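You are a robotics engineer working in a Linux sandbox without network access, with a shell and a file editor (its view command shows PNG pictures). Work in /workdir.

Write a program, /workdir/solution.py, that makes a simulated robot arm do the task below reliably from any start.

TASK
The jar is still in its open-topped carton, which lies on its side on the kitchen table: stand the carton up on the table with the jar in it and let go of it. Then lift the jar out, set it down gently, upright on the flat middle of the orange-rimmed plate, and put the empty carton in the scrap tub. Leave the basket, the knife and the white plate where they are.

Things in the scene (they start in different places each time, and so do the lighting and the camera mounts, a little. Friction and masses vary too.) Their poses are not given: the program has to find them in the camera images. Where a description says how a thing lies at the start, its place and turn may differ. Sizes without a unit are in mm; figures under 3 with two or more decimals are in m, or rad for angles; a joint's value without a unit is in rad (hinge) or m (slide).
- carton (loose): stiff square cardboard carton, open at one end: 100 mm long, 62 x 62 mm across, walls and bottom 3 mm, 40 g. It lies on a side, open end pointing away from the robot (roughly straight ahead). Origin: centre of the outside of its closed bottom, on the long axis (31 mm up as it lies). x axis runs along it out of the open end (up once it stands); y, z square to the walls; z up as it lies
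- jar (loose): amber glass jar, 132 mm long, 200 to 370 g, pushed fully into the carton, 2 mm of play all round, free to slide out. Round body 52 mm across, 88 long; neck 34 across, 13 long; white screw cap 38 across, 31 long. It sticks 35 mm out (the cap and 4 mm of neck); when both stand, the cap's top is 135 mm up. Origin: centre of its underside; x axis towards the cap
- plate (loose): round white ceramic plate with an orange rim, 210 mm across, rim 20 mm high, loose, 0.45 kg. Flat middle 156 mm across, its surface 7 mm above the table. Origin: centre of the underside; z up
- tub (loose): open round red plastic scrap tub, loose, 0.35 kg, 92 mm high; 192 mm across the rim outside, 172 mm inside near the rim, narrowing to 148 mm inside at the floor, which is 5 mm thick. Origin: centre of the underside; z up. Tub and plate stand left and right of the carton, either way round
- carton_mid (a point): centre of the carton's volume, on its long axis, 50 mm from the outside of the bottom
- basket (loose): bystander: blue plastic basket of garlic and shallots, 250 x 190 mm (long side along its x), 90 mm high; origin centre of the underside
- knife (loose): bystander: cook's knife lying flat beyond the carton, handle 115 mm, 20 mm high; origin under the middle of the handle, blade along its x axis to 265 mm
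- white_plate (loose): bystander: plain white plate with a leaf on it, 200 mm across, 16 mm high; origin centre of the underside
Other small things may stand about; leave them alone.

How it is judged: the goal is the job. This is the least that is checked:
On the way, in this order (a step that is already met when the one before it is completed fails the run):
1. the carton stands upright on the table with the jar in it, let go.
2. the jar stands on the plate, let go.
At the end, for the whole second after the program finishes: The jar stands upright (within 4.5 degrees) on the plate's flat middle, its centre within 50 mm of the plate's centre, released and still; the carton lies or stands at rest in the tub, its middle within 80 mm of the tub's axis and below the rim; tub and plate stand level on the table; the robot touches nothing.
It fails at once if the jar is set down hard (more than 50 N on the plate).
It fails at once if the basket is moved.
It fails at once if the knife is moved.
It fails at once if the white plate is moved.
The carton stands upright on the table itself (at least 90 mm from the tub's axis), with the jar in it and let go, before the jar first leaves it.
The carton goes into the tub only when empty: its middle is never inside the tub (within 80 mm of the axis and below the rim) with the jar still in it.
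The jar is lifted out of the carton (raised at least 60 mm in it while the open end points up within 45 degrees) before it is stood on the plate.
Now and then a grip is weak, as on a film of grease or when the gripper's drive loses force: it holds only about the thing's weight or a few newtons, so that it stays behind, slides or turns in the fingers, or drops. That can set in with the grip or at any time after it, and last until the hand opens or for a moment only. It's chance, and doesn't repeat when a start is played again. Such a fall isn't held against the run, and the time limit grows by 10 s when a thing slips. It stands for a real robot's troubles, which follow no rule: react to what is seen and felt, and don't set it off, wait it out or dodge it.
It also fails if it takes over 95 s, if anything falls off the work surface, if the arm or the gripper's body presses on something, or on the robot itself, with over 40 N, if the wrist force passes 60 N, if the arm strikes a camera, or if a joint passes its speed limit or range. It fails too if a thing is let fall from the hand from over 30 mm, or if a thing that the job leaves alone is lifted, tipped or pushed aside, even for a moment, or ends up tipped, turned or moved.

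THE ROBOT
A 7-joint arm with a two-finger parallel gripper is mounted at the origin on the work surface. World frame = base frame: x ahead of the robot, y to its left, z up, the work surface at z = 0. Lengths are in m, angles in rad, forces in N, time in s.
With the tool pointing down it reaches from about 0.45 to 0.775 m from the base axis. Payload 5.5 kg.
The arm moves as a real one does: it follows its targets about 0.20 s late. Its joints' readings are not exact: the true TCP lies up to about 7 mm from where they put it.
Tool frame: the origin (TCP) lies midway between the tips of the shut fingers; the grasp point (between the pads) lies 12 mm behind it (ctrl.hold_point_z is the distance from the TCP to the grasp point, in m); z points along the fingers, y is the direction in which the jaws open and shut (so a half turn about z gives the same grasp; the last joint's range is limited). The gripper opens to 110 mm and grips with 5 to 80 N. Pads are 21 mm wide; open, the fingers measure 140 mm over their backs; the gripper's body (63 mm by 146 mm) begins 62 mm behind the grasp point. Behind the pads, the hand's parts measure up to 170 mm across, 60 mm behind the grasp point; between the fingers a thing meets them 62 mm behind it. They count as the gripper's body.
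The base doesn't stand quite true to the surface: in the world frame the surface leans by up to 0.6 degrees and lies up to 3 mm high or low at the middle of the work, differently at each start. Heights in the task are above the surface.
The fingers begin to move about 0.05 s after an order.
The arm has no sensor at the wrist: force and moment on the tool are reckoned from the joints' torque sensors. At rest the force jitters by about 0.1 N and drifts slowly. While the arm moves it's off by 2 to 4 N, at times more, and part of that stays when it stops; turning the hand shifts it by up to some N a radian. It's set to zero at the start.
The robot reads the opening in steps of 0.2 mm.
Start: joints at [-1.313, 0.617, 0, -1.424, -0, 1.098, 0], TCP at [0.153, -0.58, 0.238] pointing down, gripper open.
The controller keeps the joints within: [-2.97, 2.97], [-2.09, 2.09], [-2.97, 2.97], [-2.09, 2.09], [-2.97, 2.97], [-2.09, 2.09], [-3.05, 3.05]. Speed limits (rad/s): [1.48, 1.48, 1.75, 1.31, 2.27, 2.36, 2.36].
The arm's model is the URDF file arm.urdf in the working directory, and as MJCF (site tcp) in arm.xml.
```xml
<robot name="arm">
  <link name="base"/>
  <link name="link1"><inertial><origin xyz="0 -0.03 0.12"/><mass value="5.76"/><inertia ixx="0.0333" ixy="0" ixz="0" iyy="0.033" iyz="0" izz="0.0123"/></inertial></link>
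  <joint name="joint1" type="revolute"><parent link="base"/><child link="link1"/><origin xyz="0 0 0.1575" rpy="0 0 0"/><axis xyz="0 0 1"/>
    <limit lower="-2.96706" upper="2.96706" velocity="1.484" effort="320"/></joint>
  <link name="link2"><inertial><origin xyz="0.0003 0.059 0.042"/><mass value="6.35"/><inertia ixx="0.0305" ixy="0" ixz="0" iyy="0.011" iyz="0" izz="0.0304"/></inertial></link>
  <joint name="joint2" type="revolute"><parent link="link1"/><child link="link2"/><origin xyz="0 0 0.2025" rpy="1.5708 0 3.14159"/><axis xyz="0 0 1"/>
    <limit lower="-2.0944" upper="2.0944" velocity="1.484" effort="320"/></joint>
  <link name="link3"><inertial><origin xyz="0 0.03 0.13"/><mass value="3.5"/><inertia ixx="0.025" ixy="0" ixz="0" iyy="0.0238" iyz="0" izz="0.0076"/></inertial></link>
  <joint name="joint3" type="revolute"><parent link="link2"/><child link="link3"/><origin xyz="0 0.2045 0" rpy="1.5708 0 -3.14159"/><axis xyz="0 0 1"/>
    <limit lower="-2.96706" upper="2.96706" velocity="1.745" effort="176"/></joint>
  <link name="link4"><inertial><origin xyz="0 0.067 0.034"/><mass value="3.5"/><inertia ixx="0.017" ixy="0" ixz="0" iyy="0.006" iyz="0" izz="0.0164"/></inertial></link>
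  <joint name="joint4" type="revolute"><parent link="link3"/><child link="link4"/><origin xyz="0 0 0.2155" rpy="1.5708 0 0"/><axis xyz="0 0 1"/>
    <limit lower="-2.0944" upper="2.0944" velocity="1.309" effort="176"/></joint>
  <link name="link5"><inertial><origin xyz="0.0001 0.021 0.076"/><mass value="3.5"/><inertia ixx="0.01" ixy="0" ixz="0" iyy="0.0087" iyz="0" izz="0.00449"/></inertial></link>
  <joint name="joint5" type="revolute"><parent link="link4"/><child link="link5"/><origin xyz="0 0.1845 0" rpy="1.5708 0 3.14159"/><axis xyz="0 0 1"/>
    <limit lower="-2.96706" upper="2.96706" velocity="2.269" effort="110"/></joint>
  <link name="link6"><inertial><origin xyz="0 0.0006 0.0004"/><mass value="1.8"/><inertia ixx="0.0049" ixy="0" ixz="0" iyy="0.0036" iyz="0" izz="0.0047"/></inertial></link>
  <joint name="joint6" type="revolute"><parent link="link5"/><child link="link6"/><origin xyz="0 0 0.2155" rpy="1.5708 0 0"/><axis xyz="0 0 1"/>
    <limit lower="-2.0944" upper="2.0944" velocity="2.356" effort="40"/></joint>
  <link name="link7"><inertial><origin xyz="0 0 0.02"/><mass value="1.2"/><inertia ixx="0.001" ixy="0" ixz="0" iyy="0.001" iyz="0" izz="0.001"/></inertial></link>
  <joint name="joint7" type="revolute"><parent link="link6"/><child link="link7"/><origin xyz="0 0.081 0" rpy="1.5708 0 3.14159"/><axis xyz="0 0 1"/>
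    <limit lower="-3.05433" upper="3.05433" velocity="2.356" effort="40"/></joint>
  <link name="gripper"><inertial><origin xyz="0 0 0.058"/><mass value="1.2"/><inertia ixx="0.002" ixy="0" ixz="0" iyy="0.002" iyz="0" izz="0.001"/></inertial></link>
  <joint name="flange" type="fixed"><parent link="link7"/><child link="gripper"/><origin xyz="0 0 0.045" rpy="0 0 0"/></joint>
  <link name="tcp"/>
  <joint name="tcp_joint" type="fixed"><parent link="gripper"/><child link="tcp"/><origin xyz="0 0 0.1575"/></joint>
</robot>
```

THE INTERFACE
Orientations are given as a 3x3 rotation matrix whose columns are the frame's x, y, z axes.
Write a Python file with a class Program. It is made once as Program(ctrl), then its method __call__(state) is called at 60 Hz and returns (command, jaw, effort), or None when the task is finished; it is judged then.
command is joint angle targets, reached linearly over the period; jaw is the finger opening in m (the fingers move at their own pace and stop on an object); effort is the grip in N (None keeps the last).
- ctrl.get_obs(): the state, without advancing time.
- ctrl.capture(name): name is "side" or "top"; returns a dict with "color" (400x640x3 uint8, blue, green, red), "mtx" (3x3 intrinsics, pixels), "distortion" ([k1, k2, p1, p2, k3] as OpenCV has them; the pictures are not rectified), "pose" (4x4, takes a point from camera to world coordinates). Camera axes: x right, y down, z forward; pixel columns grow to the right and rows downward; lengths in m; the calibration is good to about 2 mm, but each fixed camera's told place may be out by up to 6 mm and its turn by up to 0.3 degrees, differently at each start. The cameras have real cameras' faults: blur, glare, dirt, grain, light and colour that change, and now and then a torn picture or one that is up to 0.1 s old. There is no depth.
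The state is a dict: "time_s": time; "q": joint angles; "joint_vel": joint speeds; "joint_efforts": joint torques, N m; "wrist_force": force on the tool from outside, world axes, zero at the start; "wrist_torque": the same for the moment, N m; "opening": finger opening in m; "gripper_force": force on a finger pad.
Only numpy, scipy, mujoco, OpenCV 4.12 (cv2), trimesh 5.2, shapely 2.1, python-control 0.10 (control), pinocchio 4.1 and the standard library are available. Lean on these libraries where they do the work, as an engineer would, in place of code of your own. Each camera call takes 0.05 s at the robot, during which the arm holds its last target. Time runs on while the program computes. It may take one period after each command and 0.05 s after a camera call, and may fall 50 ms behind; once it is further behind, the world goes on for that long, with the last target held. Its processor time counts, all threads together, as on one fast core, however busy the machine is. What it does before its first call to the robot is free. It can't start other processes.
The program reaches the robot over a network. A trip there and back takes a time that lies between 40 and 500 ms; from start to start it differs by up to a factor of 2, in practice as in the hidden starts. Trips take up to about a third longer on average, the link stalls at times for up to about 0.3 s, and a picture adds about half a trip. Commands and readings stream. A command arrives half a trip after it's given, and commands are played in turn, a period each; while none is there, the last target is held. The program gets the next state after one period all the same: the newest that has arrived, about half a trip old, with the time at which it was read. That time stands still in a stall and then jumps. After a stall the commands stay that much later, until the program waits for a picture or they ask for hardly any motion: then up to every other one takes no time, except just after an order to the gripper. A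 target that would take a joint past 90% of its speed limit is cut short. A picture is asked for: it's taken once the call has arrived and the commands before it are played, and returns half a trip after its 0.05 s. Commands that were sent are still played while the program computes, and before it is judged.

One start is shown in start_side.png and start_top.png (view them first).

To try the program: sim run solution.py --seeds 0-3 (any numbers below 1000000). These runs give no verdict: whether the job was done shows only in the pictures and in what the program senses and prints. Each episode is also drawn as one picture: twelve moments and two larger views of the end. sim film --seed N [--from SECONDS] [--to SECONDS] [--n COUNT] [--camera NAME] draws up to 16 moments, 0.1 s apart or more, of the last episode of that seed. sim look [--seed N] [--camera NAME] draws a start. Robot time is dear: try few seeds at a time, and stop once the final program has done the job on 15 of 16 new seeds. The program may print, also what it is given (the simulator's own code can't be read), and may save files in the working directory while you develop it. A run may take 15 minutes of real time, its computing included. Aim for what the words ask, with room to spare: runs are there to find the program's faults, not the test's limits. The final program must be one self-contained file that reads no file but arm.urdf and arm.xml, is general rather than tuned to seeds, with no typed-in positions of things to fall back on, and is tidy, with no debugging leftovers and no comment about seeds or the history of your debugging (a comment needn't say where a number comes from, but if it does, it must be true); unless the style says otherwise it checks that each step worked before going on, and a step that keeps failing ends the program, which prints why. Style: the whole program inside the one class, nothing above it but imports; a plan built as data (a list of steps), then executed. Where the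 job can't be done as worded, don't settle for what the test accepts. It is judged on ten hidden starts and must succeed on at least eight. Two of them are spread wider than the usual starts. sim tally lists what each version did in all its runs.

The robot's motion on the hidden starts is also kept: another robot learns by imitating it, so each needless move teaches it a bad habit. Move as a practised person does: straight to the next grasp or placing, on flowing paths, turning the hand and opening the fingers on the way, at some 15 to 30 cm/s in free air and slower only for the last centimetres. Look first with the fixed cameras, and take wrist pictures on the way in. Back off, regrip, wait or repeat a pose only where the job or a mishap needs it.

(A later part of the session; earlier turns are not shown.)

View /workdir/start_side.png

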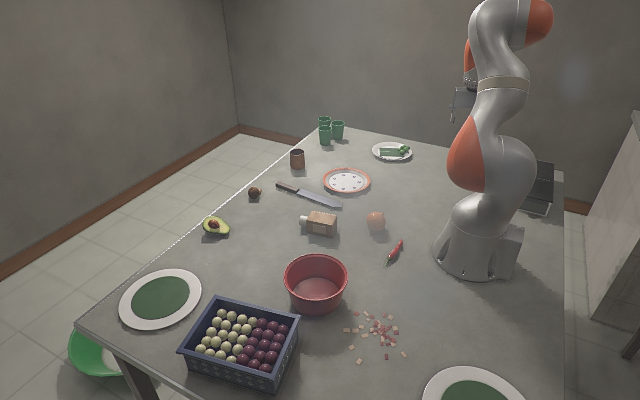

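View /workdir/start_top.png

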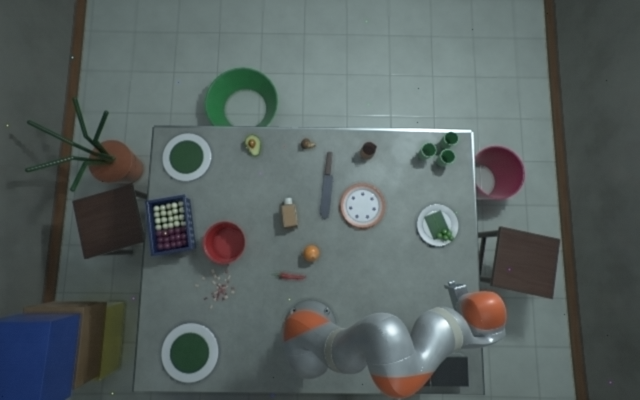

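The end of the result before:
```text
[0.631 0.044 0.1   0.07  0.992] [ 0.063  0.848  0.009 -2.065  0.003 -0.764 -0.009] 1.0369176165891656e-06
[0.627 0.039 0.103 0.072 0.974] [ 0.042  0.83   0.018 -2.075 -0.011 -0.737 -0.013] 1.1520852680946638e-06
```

```bash
cd /workdir; python - <<'E'
s=open('solution.py').read()
def R(a,b):
    global s
    assert s.count(a)==1,(s.count(a),a); s=s.replace(a,b)
R('(radius > 0.64) & (radius < 0.71)','(radius > 0.658) & (radius < 0.71)')
R('''        box = [(self.CARD, np.array(list(product((0, 0.1), (-0.031, 0.031), (-0.031, 0.031)))))]
        cap = [(self.CAP, self._cylinder(0.104, 0.135, 0.019))]
        jar = [(self.GLASS, self._cylinder(0, 0.088, 0.026)), (self.CAP, self._cylinder(0.101, 0.132, 0.019))]
''','''        # A shape is a list of convex parts: (evidence channel, corners, height of the axis when lying).
        box = [(self.CARD, np.array(list(product((0, 0.1), (-0.031, 0.031), (-0.031, 0.031)))), 0.031)]
        cap = [(self.CAP, self._cylinder(0.104, 0.135, 0.019), 0.031)]
        jar = [(self.GLASS, self._cylinder(0, 0.088, 0.026), 0.026),
               (self.CAP, self._cylinder(0.101, 0.132, 0.019), 0.026)]
''')
R('''        rotation = self._rotation(place[2], place[3])
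        parts = [(channel, (points - (self.MIDDLE, 0, 0)) @ rotation.T) for channel, points in shape]
        lowest = min(points[:, 2].min() for _, points in parts)
        height = self.MIDDLE if place[3] == self.UP else 0.031 if shape[0][0] == self.CAP else -lowest
        return [(channel, points + (place[0], place[1], height)) for channel, points in parts]
''','''        x, y, yaw, pitch = place
        rotation = self._rotation(yaw, pitch)
        return [(channel, (points - (self.MIDDLE, 0, 0)) @ rotation.T
                 + (x, y, self.MIDDLE * np.sin(pitch) + half * abs(np.cos(pitch)))) for channel, points, half in shape]
''')
R('''        lying = np.arange(0, np.pi if name == "carton" else 2 * np.pi, np.pi / 6)
        fits = []
        for pitch, yaws in ((0, lying), (self.UP, (0, 0.5, 1))):
''','''        lying = np.arange(0, np.pi, np.pi / 6)
        fits = []
        for pitch, yaws in ((0, lying), (self.UP, (0, 0.5, 1))):
''')
R('''        place, score = max(fits, key=lambda fit: fit[1])
        if score < 1e-3''','''        if name == "jar":    # try the cap at the body's other end
            place = fits[0][0]
            fits.append(self._fit(shape, place + np.r_[-0.012 * self._unit(place[2]), np.pi, 0], (0, 1, 2)))
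        place, score = max(fits, key=lambda fit: fit[1])
        if score < 1e-3''')
R('''        azimuth = max(min(self._azimuth(place) for place in self.place.values()) - 0.65, -1.3)
        if self._azimuth(self.pose) > azimuth + 0.01:
            yield from self._wait(0.3)
            height = max(self.pose[2], 0.2)
            yield from self._move([(np.r_[self.pose[:2], height, self.pose[3:]], self.TRAVEL),
                                   (np.r_[0.56 * self._unit(azimuth), height, azimuth, 0], self.TRAVEL)])
''','''        azimuth = max(min(self._azimuth(self.pose), self._azimuth(self.place["carton"])) - 0.6, -1.3)
        height = max(self.pose[2], 0.2)
        raised = np.r_[self.pose[:2], height, self.pose[3], self.pose[4] / 3]
        yield from self._wait(0.3)
        yield from self._move([(self.pose + [0, 0, 0.02, 0, 0], self.TRAVEL), (raised, self.TRAVEL),
                               (np.r_[0.56 * self._unit(azimuth), height, azimuth, 0], self.TRAVEL)])
''')
R('height = max(self.pose[2], 0.2)','height = max(self.pose[2] + 0.02, 0.2)')
R('''                carton[2], jar = end[2], end
            else:''','''                carton[2], jar = end[2], end
            elif self._jar_delivered() and self._jar_in_place():
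                jar = self.place["jar"]
            else:''')
R('''"done": lambda: not self.packed and self._within("jar", self.plate, self.PLATE.allowed),''','''"done": self._jar_delivered,''')
R('''    def _support(self''','''    def _jar_delivered(self):
        return not self.packed and self._stands("jar") and self._within("jar", self.plate, self.PLATE.allowed)

    def _support(self''')
open('solution.py','w').write(s)
E
python dev/off.py
cat > dev/logger.py <<'E'

import pickle as _pk, time as _tm
_Base = Program
class Program(_Base):
    def __init__(s, ctrl):
        s._log=[]; s._pics=[]; s.tag=''; s._id=_tm.time_ns()//1000%10**11
        class C:
            hold_point_z=ctrl.hold_point_z
            get_obs=staticmethod(ctrl.get_obs)
            @staticmethod
            def capture(n):
                d=ctrl.capture(n); s._pics.append((n,dict(d),len(s._log),np.array(s.q))); return d
        _Base.__init__(s,C)
        def wrap(f):
            def g(*a):
                s.tag=f.__name__[1:]; s._ev.append((round(s.state['time_s'],1),s.tag)); return f(*a)
            return g
        s._ev=[]; s._gmin={}
        for st in s.plan: st['actions']=[(wrap(a[0]),*a[1:]) for a in st['actions']]
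        print('log',s._id)
    def _check_upright(s,name):
        z=s.pose[2]; yield from _Base._check_upright(s,name)
        print(' upright z %.1f table %.1f'%(z*1e3,s.table*1e3),'shift',np.round(s.shift['top'][:2]*1e3,1),'views',len(s.views),np.round(s.place[name],3))
    def _carry_to(s,n,t):
        yield from _Base._carry_to(s,n,t)
        print(' landed',n,'dz %.1f'%(1e3*(s.pose[2]-s.table-s.grip.height-(.007 if t=='plate' else .005))))
    def _jar_in_place(s):
        b=s.shapes['jar'][:1]; print(' jar agreement %.2f'%s._agreement(b,s.place['jar'])); return _Base._jar_in_place(s)
    def _update_carton(s):
        a=s.place['carton']; _Base._update_carton(s)
        if a is not s.place['carton']: print(' carton moved',a.round(3),s.place['carton'].round(3))
    def _check_carton_in_tub(s):
        _Base._check_carton_in_tub(s); print(' tub score %.1f'%(1e4*s._score(s.shapes['carton'],s.place['carton'])))
    def _find_again(s):
        _Base._find_again(s); print(' found',{k:v.round(3).tolist() for k,v in s.place.items()},s.packed)
    def __call__(s, st):
        t=_tm.process_time(); r=None
        try:
            r=_Base.__call__(s,st)
            if r is not None and hasattr(s,'_inject'): r=s._inject(r)
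        finally:
            s._log.append((dict(st),None if r is None else (np.array(r[0]),r[1],r[2]),s.tag,_tm.process_time()-t))
            if r is None: _pk.dump((s._log,s._pics),open('/workdir/data/run_%d.pkl'%s._id,'wb')); print(' ',' '.join('%s:%s'%e for e in s._ev))
        return r
E
cat solution.py dev/logger.py > dev/logged.py; time sim run dev/logged.py --seeds 0-3
```

```text
0.12 [ 0.499 -0.022  0.298  0.   ] [ 0.565 -0.32 ] [0.375 0.37 ] [0.641 0.104 0.06  0.16  0.785] [-0.001 -0.003  0.   ]
0.13 [ 0.562 -0.101  0.098  0.   ] [0.42  0.415] [ 0.435 -0.28 ] [ 0.641 -0.108  0.06  -0.168  0.971] [0.002 0.001 0.   ]
0.13 [0.575 0.003 0.084 0.   ] [ 0.515 -0.38 ] [0.495 0.43 ] [0.646 0.064 0.06  0.099 0.992] [0.003 0.003 0.   ]
0.14 [ 0.484 -0.129  5.855  0.   ] [ 0.48 -0.38] [0.53 0.31] [ 0.641 -0.104  0.06  -0.16   0.785] [-0.003  0.001  0.   ]
0.15 [ 0.574  0.089 -0.037  0.   ] [ 0.44 -0.25] [0.515 0.36 ] [0.616 0.207 0.06  0.324 1.015] [0.002 0.001 0.   ]
0.11 [ 0.58  -0.094  5.879  0.   ] [ 0.46  -0.425] [0.535 0.29 ] [ 0.646 -0.079  0.06  -0.122  1.04 ] [0.001 0.002 0.   ]
0.11 [0.476 0.065 0.136 0.   ] [ 0.48  -0.245] [0.535 0.385] [0.616 0.207 0.06  0.324 0.785] [ 0.003 -0.     0.   ]
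0.13 [ 0.559 -0.041  5.799  0.   ] [0.405 0.44 ] [ 0.425 -0.27 ] [ 0.651 -0.039  0.06  -0.061  0.916] [0.004 0.002 0.   ]
[0.628 0.089 0.068 0.14  0.96 ] [0.637 0.09  0.14  1.571] 0.0008075284415909253 {'top': array([0.007, 0.002, 0.   ]), 'side': array([ 0.002, -0.001,  0.   ])} 1 0.7025420887706899
   {'carton': array([0.635, 0.091, 0.296, 1.571]), 'jar': array([0.599, 0.22 , 0.3  , 0.   ])} False 0.22985602199999988 0.824711040949254
[ 0.624 -0.112  0.061 -0.177  0.96 ] [ 0.638 -0.114 -0.177  1.571] -0.005 {'top': array([0.008, 0.002, 0.   ]), 'side': array([ 0.007, -0.005,  0.   ])} 1 0.6656340726809367
   {'carton': array([ 0.636, -0.113, -0.142,  1.571]), 'jar': array([0.589, 0.161, 0.267, 0.   ])} False 0.2238051529999998 0.5452330530540074
[0.63  0.079 0.071 0.124 0.785] [0.639 0.08  0.124 1.571] 0.0003768584178276196 {'top': array([0.004, 0.004, 0.   ]), 'side': array([-0.003,  0.006,  0.   ])} 1 0.6736974280402727
   {'carton': array([0.636, 0.078, 0.18 , 1.571]), 'jar': array([0.611, 0.228, 0.373, 0.   ])} False 0.23964411800000018 0.7969025298488659
seed 0: ran (22.59 s, 0.1 s of it while the program computed)
  peaks (forces smoothed over 0.04 s; joint_speed as a share of its limit): {'wrist_N': 43.45, 'joint_speed': 0.69}
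  printed:
    log 15499828090
     upright z 78.2 table 5.0 shift [-4.8 -0.6] views 1 [ 0.645 -0.104 -0.16   1.571]
     landed jar dz 1.4
     jar agreement 0.35
     landed carton dz -1.6
     jar agreement 0.08
     tub score 7.3
    Done: the jar stands on the plate and the carton is in the tub.
      0.0:survey 0.0:grasp_to_turn 3.9:turn_upright 6.9:check_upright 6.9:release 7.2:grasp_from_above 8.9:carry_to 12.6:release 12.8:check_jar_on_plate 12.8:grasp_from_above 16.2:carry_to 19.7:release 20.0:withdraw 20.9:check_carton_in_tub
seed 1: ran (22.25 s, 0.1 s of it while the program computed)
  peaks (forces smoothed over 0.04 s; joint_speed as a share of its limit): {'wrist_N': 32.55, 'joint_speed': 0.69}
  printed:
    log 15499644130
     upright z 75.9 table 5.0 shift [  2.4 -12.1] views 1 [0.645 0.104 0.16  1.571]
     landed jar dz 0.7
     jar agreement 0.41
     landed carton dz 1.2
     jar agreement 0.14
     tub score 4.5
    Done: the jar stands on the plate and the carton is in the tub.
      0.0:survey 0.0:grasp_to_turn 4.2:turn_upright 7.3:check_upright 7.3:release 7.6:grasp_from_above 9.2:carry_to 12.6:release 12.8:check_jar_on_plate 12.8:grasp_from_above 15.8:carry_to 19.3:release 19.5:withdraw 20.4:check_carton_in_tub
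seed 2: ran (23.68 s, 0.11 s of it while the program computed)
  peaks (forces smoothed over 0.04 s; joint_speed as a share of its limit): {'wrist_N': 41.7, 'joint_speed': 0.7}
  printed:
    log 15499710611
     upright z 84.5 table 2.6 shift [-5. -1.] views 1 [0.654 0.065 0.099 1.571]
     landed jar dz 1.7
     jar agreement 0.26
     landed carton dz -3.3
     jar agreement 0.11
     tub score 16.9
    Done: the jar stands on the plate and the carton is in the tub.
      0.0:survey 0.0:grasp_to_turn 4.6:turn_upright 7.3:check_upright 7.3:release 7.7:grasp_from_above 9.6:carry_to 13.1:release 13.4:check_jar_on_plate 13.4:grasp_from_above 16.6:carry_to 20.8:release 21.1:withdraw 22.0:check_carton_in_tub
seed 3: ran (32.6 s, 0.09 s of it while the program computed)
  peaks (forces smoothed over 0.04 s; joint_speed as a share of its limit): {'wrist_N': 42.53, 'joint_speed': 0.7}
  printed:
    log 15499731906
     upright z 74.0 table 0.0 shift [0.8 7.4] views 1 [ 0.65  -0.11  -0.168  1.571]
     landed jar dz -4.1
     jar agreement 0.62
     landed carton dz -0.6
    21.5 s, put the carton in the tub: the carton is not seen in the tub
    24.2 s, find the things: the carton is not seen
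    26.7 s, find the things: the carton is not seen
    29.2 s, find the things: the carton is not seen
    31.0 s, find the things: the carton is not seen
    Stopping: could not find the things in 4 tries.
      0.0:survey 0.0:grasp_to_turn 4.0:turn_upright 7.3:check_upright 7.3:release 7.6:grasp_from_above 9.5:carry_to 13.0:release 13.3:check_jar_on_plate 13.3:grasp_from_above 16.0:carry_to 20.3:release 20.5:withdraw 21.5:check_carton_in_tub 21.5:survey 24.2:survey 26.7:survey 29.2:survey
seed 0 drawn, picture: /workdir/pics/film_17_0.png
seed 1 drawn, picture: /workdir/pics/film_17_1.png
seed 2 drawn, picture: /workdir/pics/film_17_2.png
seed 3 drawn, picture: /workdir/pics/film_17_3.png
4 run

real	1m15.894s
user	0m0.027s
sys	0m0.012s
```

```bash
cd /workdir; python dev/pics.py 99731906 1; python dev/trace.py 99828090 3 6 7.6;  python dev/trace.py 99710611 3 6.6 8; python dev/trace.py 99731906 3 6.6 7.9; python dev/trace.py 99731906 4 12 13.5;python dev/trace.py 99710611 4 12.4 13.5
```

View /tmp/a.png

```text
17
 6.03 turn_upr cmd  641.1 -103.6   85.5 |  635.4 -105.6   97.0 F   -4.6   -0.3   -7.2 T   0.38   2.32  -0.33 o 62.4/0 g 15.8 
 6.08 turn_upr cmd  641.1 -103.6   84.0 |  637.3 -104.9   95.7 F   -3.9   -0.5   -7.5 T   0.41   2.30  -0.28 o 62.4/0 g 15.8 
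 6.12 turn_upr cmd  641.1 -103.6   83.0 |  638.6 -104.4   94.0 F   -3.7   -1.5   -7.7 T   0.29   2.32  -0.37 o 62.4/0 g 15.8 
 6.17 turn_upr cmd  641.1 -103.6   82.3 |  639.5 -104.1   92.1 F   -3.2   -1.3   -6.6 T   0.25   2.18  -0.31 o 62.4/0 g 15.8 
 6.23 turn_upr cmd  641.1 -103.6   81.7 |  640.1 -103.8   89.7 F   -3.4   -2.6   -7.4 T   0.13   2.29  -0.45 o 62.4/0 g 15.8 
 6.28 turn_upr cmd  641.1 -103.6   81.1 |  640.3 -103.7   88.1 F   -3.2   -1.3   -7.6 T   0.31   2.30  -0.32 o 62.4/0 g 15.8 
 6.33 turn_upr cmd  641.1 -103.6   80.5 |  640.5 -103.7   86.3 F   -3.5   -1.0   -6.9 T   0.35   2.29  -0.29 o 62.4/0 g 15.8 
 6.36 turn_upr cmd  641.2 -103.6   79.9 |  640.6 -103.6   85.4 F   -2.9   -1.4   -6.9 T   0.26   2.19  -0.31 o 62.4/0 g 15.8 
 6.42 turn_upr cmd  641.2 -103.6   79.3 |  640.7 -103.6   83.8 F   -3.7   -1.6   -6.5 T   0.20   2.24  -0.37 o 62.4/0 g 15.8 
 6.47 turn_upr cmd  641.2 -103.6   78.7 |  640.8 -103.6   82.8 F   -3.5   -1.0   -6.1 T   0.24   2.23  -0.33 o 62.4/0 g 15.8 
 6.52 turn_upr cmd  641.2 -103.6   78.1 |  640.8 -103.5   82.1 F   -3.5   -1.7   -6.4 T   0.21   2.24  -0.37 o 62.4/0 g 15.8 
 6.58 turn_upr cmd  641.2 -103.6   77.5 |  640.9 -103.5   81.2 F   -3.6   -1.3   -6.5 T   0.26   2.26  -0.35 o 62.4/0 g 15.8 
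 6.62 turn_upr cmd  641.2 -103.6   76.9 |  640.9 -103.5   80.5 F   -3.9   -1.4   -6.2 T   0.23   2.28  -0.37 o 62.4/0 g 15.8 
 6.67 turn_upr cmd  641.2 -103.6   76.3 |  640.9 -103.5   79.9 F   -3.8   -0.8   -6.2 T   0.33   2.29  -0.31 o 62.4/0 g 15.8 
 6.72 turn_upr cmd  641.1 -103.6   75.7 |  640.9 -103.5   79.3 F   -3.6   -0.8   -6.7 T   0.36   2.29  -0.27 o 62.4/0 g 15.8 
 6.77 turn_upr cmd  641.1 -103.6   75.1 |  640.9 -103.5   78.7 F   -3.8   -1.1   -7.0 T   0.34   2.37  -0.34 o 62.4/0 g 15.8 
 6.83 turn_upr cmd  641.1 -103.6   75.8 |  641.1 -103.6   78.2 F   -9.1   -2.1    6.4 T   0.10   1.31  -0.54 o 62.4/0 g 15.6 
 6.88 release  cmd  641.1 -103.6   78.2 |  641.3 -103.8   77.9 F  -11.7   -5.3   10.2 T  -0.54   1.22  -1.07 o 62.3/90 g 15.8 cpu 0.05
 7.12 release  cmd  641.1 -103.6   78.2 |  641.1 -103.8   77.1 F   -4.1   -0.7   -5.6 T   0.31   2.17  -0.34 o 62.1/90 g 15.9 
 7.18 release  cmd  641.1 -103.6   78.2 |  640.9 -103.6   77.3 F   -4.1   -0.5   -6.4 T   0.35   2.33  -0.30 o 62.1/90 g 15.9 
 7.22 release  cmd  641.1 -103.6   78.2 |  640.9 -103.6   77.5 F   -4.3   -0.6   -3.0 T   0.27   1.81  -0.30 o 62.6/90 g 0.0 
 7.28 grasp_fr cmd  641.1 -103.6   78.2 |  641.0 -103.6   77.8 F   -3.0   -0.8   -3.1 T   0.28   1.74  -0.27 o 73.7/85 g 0.0 
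 7.33 grasp_fr cmd  641.1 -103.6   78.3 |  641.1 -103.6   78.0 F   -3.5   -1.2   -3.4 T   0.23   1.80  -0.34 o 85.2/85 g 0.0 
 7.38 grasp_fr cmd  641.2 -103.6   78.8 |  641.1 -103.6   78.1 F   -3.2   -1.5   -3.2 T   0.21   1.79  -0.34 o 88.3/85 g 0.0 
 7.43 grasp_fr cmd  641.5 -103.7   79.9 |  641.1 -103.6   78.1 F   -3.2   -1.5   -3.3 T   0.20   1.78  -0.35 o 86.2/85 g 0.0 
 7.48 grasp_fr cmd  641.9 -103.8   81.6 |  641.0 -103.6   78.1 F   -3.0   -1.4   -3.6 T   0.20   1.78  -0.33 o 85.4/85 g 0.0 
 7.53 grasp_fr cmd  642.2 -103.8   84.1 |  641.0 -103.6   78.2 F   -3.0   -1.2   -3.6 T   0.22   1.73  -0.30 o 85.2/85 g 0.0 
 7.58 grasp_fr cmd  642.4 -103.8   86.9 |  641.0 -103.6   78.3 F   -2.9   -0.9   -4.1 T   0.28   1.75  -0.26 o 85.1/85 g 0.0 
 6.63 turn_upr cmd  646.1   64.1   89.2 |  641.4   55.0   99.6 F   -1.6    0.3   -2.0 T  -0.04   1.39   0.10 o 62.1/0 g 15.9 
 6.68 turn_upr cmd  646.1   64.1   86.7 |  642.8   56.9   99.1 F   -0.9   -0.0   -3.7 T  -0.14   1.45   0.06 o 62.1/0 g 15.9 
 6.73 turn_upr cmd  646.1   64.1   84.8 |  644.1   58.7   98.5 F   -0.4    0.5   -3.5 T  -0.15   1.53   0.02 o 62.1/0 g 15.9 
 6.78 turn_upr cmd  646.1   64.1   83.5 |  644.9   60.2   97.7 F   -0.7   -0.2   -3.3 T  -0.09   1.60   0.07 o 62.1/0 g 15.9 
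 6.83 turn_upr cmd  646.1   64.1   82.6 |  645.4   61.5   96.7 F   -1.6    0.4   -2.2 T  -0.05   1.64   0.12 o 62.1/0 g 15.9 
 6.89 turn_upr cmd  646.1   64.1   82.0 |  645.7   62.5   95.0 F   -0.8    1.0   -2.4 T  -0.10   1.69   0.05 o 62.1/0 g 15.9 
 6.94 turn_upr cmd  646.1   64.1   81.4 |  645.8   63.1   93.2 F   -1.6    1.3   -2.9 T  -0.14   1.67   0.09 o 62.1/0 g 15.9 
 6.99 turn_upr cmd  646.1   64.1   80.8 |  645.9   63.5   91.2 F   -1.2    0.6   -1.9 T  -0.06   1.74   0.06 o 62.1/0 g 15.9 
 7.03 turn_upr cmd  646.1   64.1   80.2 |  646.0   63.7   89.5 F   -1.7    0.5   -2.2 T  -0.06   1.74   0.12 o 62.1/0 g 15.9 
 7.08 turn_upr cmd  646.1   64.1   79.6 |  645.9   63.8   87.6 F   -1.8    0.1   -3.4 T  -0.15   1.72   0.13 o 62.1/0 g 15.9 
 7.14 turn_upr cmd  646.1   64.1   79.0 |  645.9   63.9   85.7 F   -0.7    1.5   -2.6 T  -0.13   1.77   0.03 o 62.1/0 g 15.9 
 7.17 turn_upr cmd  646.1   64.1   78.4 |  645.9   64.0   85.0 F   -3.2    0.8   -1.1 T  -0.09   1.59   0.12 o 62.1/0 g 15.9 
 7.23 turn_upr cmd  646.1   64.2   82.4 |  646.3   64.3   84.2 F  -14.3    3.1   21.7 T   0.59  -0.85   0.78 o 61.9/0 g 16.0 
 7.27 release  cmd  646.2   64.2   84.5 |  646.5   64.4   84.0 F  -16.1    2.7   27.4 T   0.80  -1.31   0.72 o 61.9/90 g 16.0 cpu 0.06
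 7.58 release  cmd  646.2   64.2   84.5 |  646.7   64.4   81.8 F    0.0    1.7    0.3 T   0.08   1.03   0.13 o 61.9/90 g 16.0 
 7.62 release  cmd  646.2   64.2   84.5 |  646.2   64.2   82.2 F   -2.1    0.8   -2.9 T  -0.15   1.77   0.08 o 61.9/90 g 16.0 
 7.67 release  cmd  646.2   64.2   84.5 |  646.0   64.2   82.7 F   -1.3    0.5   -3.4 T  -0.21   1.68   0.08 o 61.9/90 g 16.0 
 7.72 grasp_fr cmd  646.2   64.2   84.5 |  646.1   64.2   83.4 F   -0.9    0.4   -0.5 T  -0.18   1.14   0.07 o 71.1/85 g 0.0 
 7.78 grasp_fr cmd  646.2   64.2   84.5 |  646.2   64.2   83.8 F   -1.1    1.2   -0.5 T  -0.18   1.16   0.06 o 83.1/85 g 0.0 
 7.83 grasp_fr cmd  646.3   64.2   84.7 |  646.2   64.2   84.1 F   -1.3    1.0   -0.6 T  -0.18   1.16   0.07 o 87.5/85 g 0.0 
 7.88 grasp_fr cmd  646.7   64.3   85.3 |  646.2   64.2   84.2 F   -1.3    0.7   -0.7 T  -0.18   1.16   0.06 o 86.7/85 g 0.0 
 7.92 grasp_fr cmd  647.2   64.3   86.2 |  646.2   64.2   84.3 F   -1.2    0.7   -0.8 T  -0.17   1.17   0.07 o 85.6/85 g 0.0 
 7.97 grasp_fr cmd  647.6   64.4   87.7 |  646.1   64.2   84.4 F   -1.3    0.5   -0.6 T  -0.16   1.19   0.07 o 85.2/85 g 0.0 
 6.62 turn_upr cmd  641.2 -108.5   78.6 |  641.0 -108.5   81.8 F   -0.4    0.5   -2.8 T   0.35   1.74   0.03 o 62.4/0 g 15.8 
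 6.66 turn_upr cmd  641.2 -108.5   78.0 |  641.0 -108.5   81.2 F   -0.9    0.5   -2.9 T   0.34   1.76   0.02 o 62.4/0 g 15.8 
 6.71 turn_upr cmd  641.2 -108.5   77.4 |  641.0 -108.5   80.5 F   -0.8    0.3   -3.3 T   0.33   1.77   0.02 o 62.4/0 g 15.8 
 6.76 turn_upr cmd  641.2 -108.5   76.8 |  641.0 -108.5   79.9 F   -0.6    0.2   -3.2 T   0.31   1.76   0.01 o 62.4/0 g 15.8 
 6.81 turn_upr cmd  641.2 -108.5   76.2 |  641.0 -108.5   79.3 F   -1.4    0.2   -3.5 T   0.30   1.82   0.01 o 62.4/0 g 15.8 
 6.86 turn_upr cmd  641.2 -108.5   75.6 |  641.0 -108.5   78.6 F   -1.7    0.1   -4.0 T   0.31   1.85   0.01 o 62.4/0 g 15.8 
 6.91 turn_upr cmd  641.2 -108.5   75.0 |  641.0 -108.5   78.0 F   -1.5   -0.0   -3.8 T   0.32   1.84   0.01 o 62.4/0 g 15.8 
 6.96 turn_upr cmd  641.2 -108.5   74.4 |  641.0 -108.5   77.4 F   -1.8   -0.1   -4.2 T   0.29   1.88   0.01 o 62.4/0 g 15.8 
 7.01 turn_upr cmd  641.1 -108.5   73.8 |  641.0 -108.5   76.8 F   -1.7   -0.6   -3.9 T   0.26   1.85  -0.00 o 62.4/0 g 15.8 
 7.06 turn_upr cmd  641.1 -108.5   73.2 |  641.0 -108.5   76.2 F   -1.3   -1.0   -3.6 T   0.23   1.82  -0.02 o 62.4/0 g 15.8 
 7.11 turn_upr cmd  641.1 -108.5   72.6 |  641.0 -108.5   75.6 F   -1.6   -1.5   -3.8 T   0.20   1.84  -0.03 o 62.4/0 g 15.8 
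 7.16 turn_upr cmd  641.1 -108.5   72.0 |  641.0 -108.5   75.0 F   -1.1   -1.1   -3.9 T   0.23   1.81  -0.02 o 62.4/0 g 15.8 
 7.21 turn_upr cmd  641.1 -108.5   71.4 |  641.0 -108.5   74.4 F   -0.4   -0.5   -3.9 T   0.26   1.76  -0.01 o 62.4/0 g 15.8 
 7.26 turn_upr cmd  641.1 -108.5   72.0 |  641.1 -108.4   74.0 F   -5.7    1.8    8.5 T   0.01   0.42   0.21 o 62.4/0 g 15.7 
 7.31 release  cmd  641.1 -108.4   74.0 |  641.4 -108.3   73.7 F   -6.4    3.2    8.9 T   0.18   0.36   0.43 o 62.3/90 g 15.7 cpu 0.06
 7.57 release  cmd  641.1 -108.4   74.0 |  641.1 -108.4   73.3 F   -0.6   -1.2   -4.5 T   0.20   1.69  -0.01 o 62.3/90 g 15.9 
 7.62 release  cmd  641.1 -108.4   74.0 |  641.0 -108.4   73.5 F   -1.3   -1.0   -1.5 T   0.16   1.35   0.01 o 62.8/90 g 0.2 
 7.66 grasp_fr cmd  641.1 -108.4   74.0 |  641.1 -108.4   73.7 F   -0.5   -1.0   -1.3 T   0.14   1.27  -0.02 o 71.2/85 g 0.0 
 7.71 grasp_fr cmd  641.1 -108.4   74.1 |  641.1 -108.4   73.8 F   -0.7   -0.7   -1.0 T   0.16   1.28  -0.01 o 83.3/85 g 0.0 
 7.76 grasp_fr cmd  641.3 -108.5   74.3 |  641.1 -108.4   73.9 F   -0.7   -0.7   -1.2 T   0.16   1.29  -0.01 o 87.0/85 g 0.0 
 7.82 grasp_fr cmd  641.6 -108.5   75.0 |  641.1 -108.5   73.9 F   -0.5   -0.7   -1.3 T   0.16   1.30  -0.01 o 85.6/85 g 0.0 
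 7.86 grasp_fr cmd  642.2 -108.6   76.2 |  641.1 -108.5   73.9 F   -0.8   -0.7   -1.6 T   0.16   1.30  -0.02 o 85.2/85 g 0.0 
12.05 carry_to cmd  434.1 -273.9  131.3 |  434.1 -273.8  136.5 F   -1.2   -0.5   -3.9 T  -0.04   0.03   0.05 o 37.7/0 g 20.0 
12.11 carry_to cmd  434.1 -273.9  130.5 |  434.0 -273.8  135.2 F   -0.3   -0.3   -3.9 T  -0.06  -0.04   0.02 o 37.7/0 g 20.0 
12.18 carry_to cmd  434.1 -273.9  129.7 |  434.0 -273.8  134.1 F    0.1   -0.1   -3.7 T  -0.05  -0.05   0.01 o 37.7/0 g 20.0 
12.23 carry_to cmd  434.1 -273.9  128.9 |  434.0 -273.8  133.2 F   -0.6   -0.7   -3.9 T  -0.07  -0.04   0.03 o 37.7/0 g 20.0 
12.32 carry_to cmd  434.1 -273.8  128.1 |  434.0 -273.8  132.0 F   -0.5   -0.6   -4.1 T  -0.08  -0.03   0.04 o 37.7/0 g 20.0 
12.38 carry_to cmd  434.1 -273.8  127.3 |  434.0 -273.8  131.3 F   -0.9   -0.8   -3.3 T  -0.06   0.01   0.04 o 37.7/0 g 20.0 
12.44 carry_to cmd  434.1 -273.8  126.5 |  434.0 -273.8  130.5 F   -0.9   -0.6   -3.3 T  -0.05   0.02   0.05 o 37.7/0 g 20.0 
12.51 carry_to cmd  434.1 -273.8  125.7 |  434.0 -273.8  129.7 F   -1.5   -0.1   -4.1 T  -0.05   0.02   0.05 o 37.7/0 g 20.0 
12.57 carry_to cmd  434.1 -273.8  124.9 |  434.0 -273.8  128.9 F   -0.5    0.4   -4.0 T  -0.01  -0.04   0.00 o 37.7/0 g 20.0 
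12.65 carry_to cmd  434.1 -273.8  124.1 |  434.0 -273.8  127.9 F   -0.7   -0.3   -4.5 T  -0.07  -0.03   0.03 o 37.7/0 g 20.0 
12.71 carry_to cmd  434.1 -273.9  123.3 |  434.0 -273.8  127.2 F   -1.2   -0.8   -4.3 T  -0.10   0.00   0.06 o 37.7/0 g 20.0 
12.78 carry_to cmd  434.1 -273.9  122.5 |  434.0 -273.8  126.4 F   -1.3   -0.4   -3.8 T  -0.05   0.03   0.06 o 37.7/0 g 20.0 
12.84 carry_to cmd  434.1 -273.9  121.7 |  434.0 -273.8  125.6 F   -1.5    0.3   -3.1 T  -0.00   0.06   0.04 o 37.7/0 g 20.0 
12.92 carry_to cmd  434.1 -273.9  120.9 |  434.0 -273.8  124.7 F   -0.9    0.0   -4.0 T  -0.05   0.01   0.04 o 37.7/0 g 20.0 
12.98 carry_to cmd  434.1 -273.9  120.1 |  434.0 -273.8  123.9 F   -2.6   -1.3    8.6 T  -0.30   0.29   0.04 o 37.7/0 g 20.0 
13.04 release  cmd  434.0 -273.9  123.9 |  434.3 -274.2  123.7 F   -5.7   -2.9   27.3 T  -0.54   1.02   0.04 o 37.7/66 g 20.0 
13.11 release  cmd  434.0 -273.9  123.9 |  434.3 -274.5  123.3 F   -8.6   -3.4   38.2 T  -0.53   1.52   0.05 o 37.7/66 g 20.0 
13.18 release  cmd  434.0 -273.9  123.9 |  434.4 -274.6  122.7 F   -7.6   -3.2   40.2 T  -0.69   1.48   0.04 o 37.7/66 g 20.0 
13.24 release  cmd  434.0 -273.9  123.9 |  434.3 -274.4  122.7 F   -2.4    1.1   -3.1 T   0.04   0.11   0.05 o 40.6/66 g 0.0 
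13.27 grasp_fr cmd  434.0 -273.9  123.9 |  434.2 -274.1  122.6 F   -2.0    0.4   -2.7 T  -0.02   0.07   0.06 o 46.8/100 g 0.0 cpu 0.08
12.44 carry_to cmd  487.4  425.6  135.3 |  487.7  425.2  145.4 F   -0.3    0.7   -3.0 T   0.04  -0.02  -0.01 o 37.7/0 g 20.0 
12.52 carry_to cmd  487.4  425.6  134.5 |  487.5  425.3  142.1 F    0.1    0.5   -3.6 T   0.00  -0.02  -0.04 o 37.7/0 g 20.0 
12.58 carry_to cmd  487.4  425.6  133.7 |  487.4  425.4  139.9 F   -1.0    0.3   -3.5 T   0.00  -0.08   0.05 o 37.7/0 g 20.0 
12.64 carry_to cmd  487.4  425.6  132.9 |  487.4  425.5  138.4 F   -1.7    0.0   -2.4 T   0.06  -0.06   0.08 o 37.7/0 g 20.0 
12.71 carry_to cmd  487.4  425.6  132.1 |  487.4  425.5  137.2 F   -1.2    0.1   -1.8 T   0.09  -0.03   0.07 o 37.7/0 g 20.0 
12.78 carry_to cmd  487.4  425.6  131.3 |  487.4  425.5  136.0 F   -1.0    0.9   -2.5 T   0.02  -0.06   0.02 o 37.7/0 g 20.0 
12.85 carry_to cmd  487.4  425.6  130.5 |  487.3  425.5  135.0 F   -1.9    0.2   -1.5 T   0.11  -0.05   0.10 o 37.7/0 g 20.0 
12.91 carry_to cmd  487.4  425.6  129.7 |  487.4  425.5  134.3 F   -1.2    0.2   -2.3 T   0.06  -0.06   0.08 o 37.7/0 g 20.0 
12.97 carry_to cmd  487.4  425.6  128.9 |  487.4  425.5  133.4 F   -1.4    0.7   -2.4 T   0.03  -0.07   0.04 o 37.7/0 g 20.0 
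13.04 carry_to cmd  487.4  425.6  128.1 |  487.3  425.5  132.6 F   -0.6    0.9   -2.6 T  -0.03  -0.07   0.01 o 37.7/0 g 20.0 
13.12 carry_to cmd  487.4  425.5  132.4 |  487.6  425.6  132.3 F   -3.1   -3.7   25.4 T  -0.78   0.60   0.06 o 37.7/0 g 20.0 
13.18 release  cmd  487.4  425.5  132.4 |  487.9  425.7  132.1 F   -4.2   -7.0   39.7 T  -1.58   0.63   0.07 o 37.7/66 g 20.0 
13.24 release  cmd  487.4  425.5  132.4 |  488.1  425.8  131.7 F   -4.0   -6.5   42.0 T  -1.58   0.53   0.07 o 37.7/66 g 20.0 
13.32 release  cmd  487.4  425.5  132.4 |  488.2  425.8  131.1 F   -3.2   -5.4   38.9 T  -1.43   0.43   0.04 o 37.7/66 g 20.0 
13.38 release  cmd  487.4  425.5  132.4 |  488.0  425.7  131.0 F   -2.2   -0.5   -1.2 T  -0.01   0.07   0.06 o 40.8/66 g 0.0 
13.39 grasp_fr cmd  487.4  425.5  132.4 |  487.8  425.7  130.9 F   -1.6    0.2    0.1 T   0.05  -0.03   0.08 o 44.5/100 g 0.0 cpu 0.07
```

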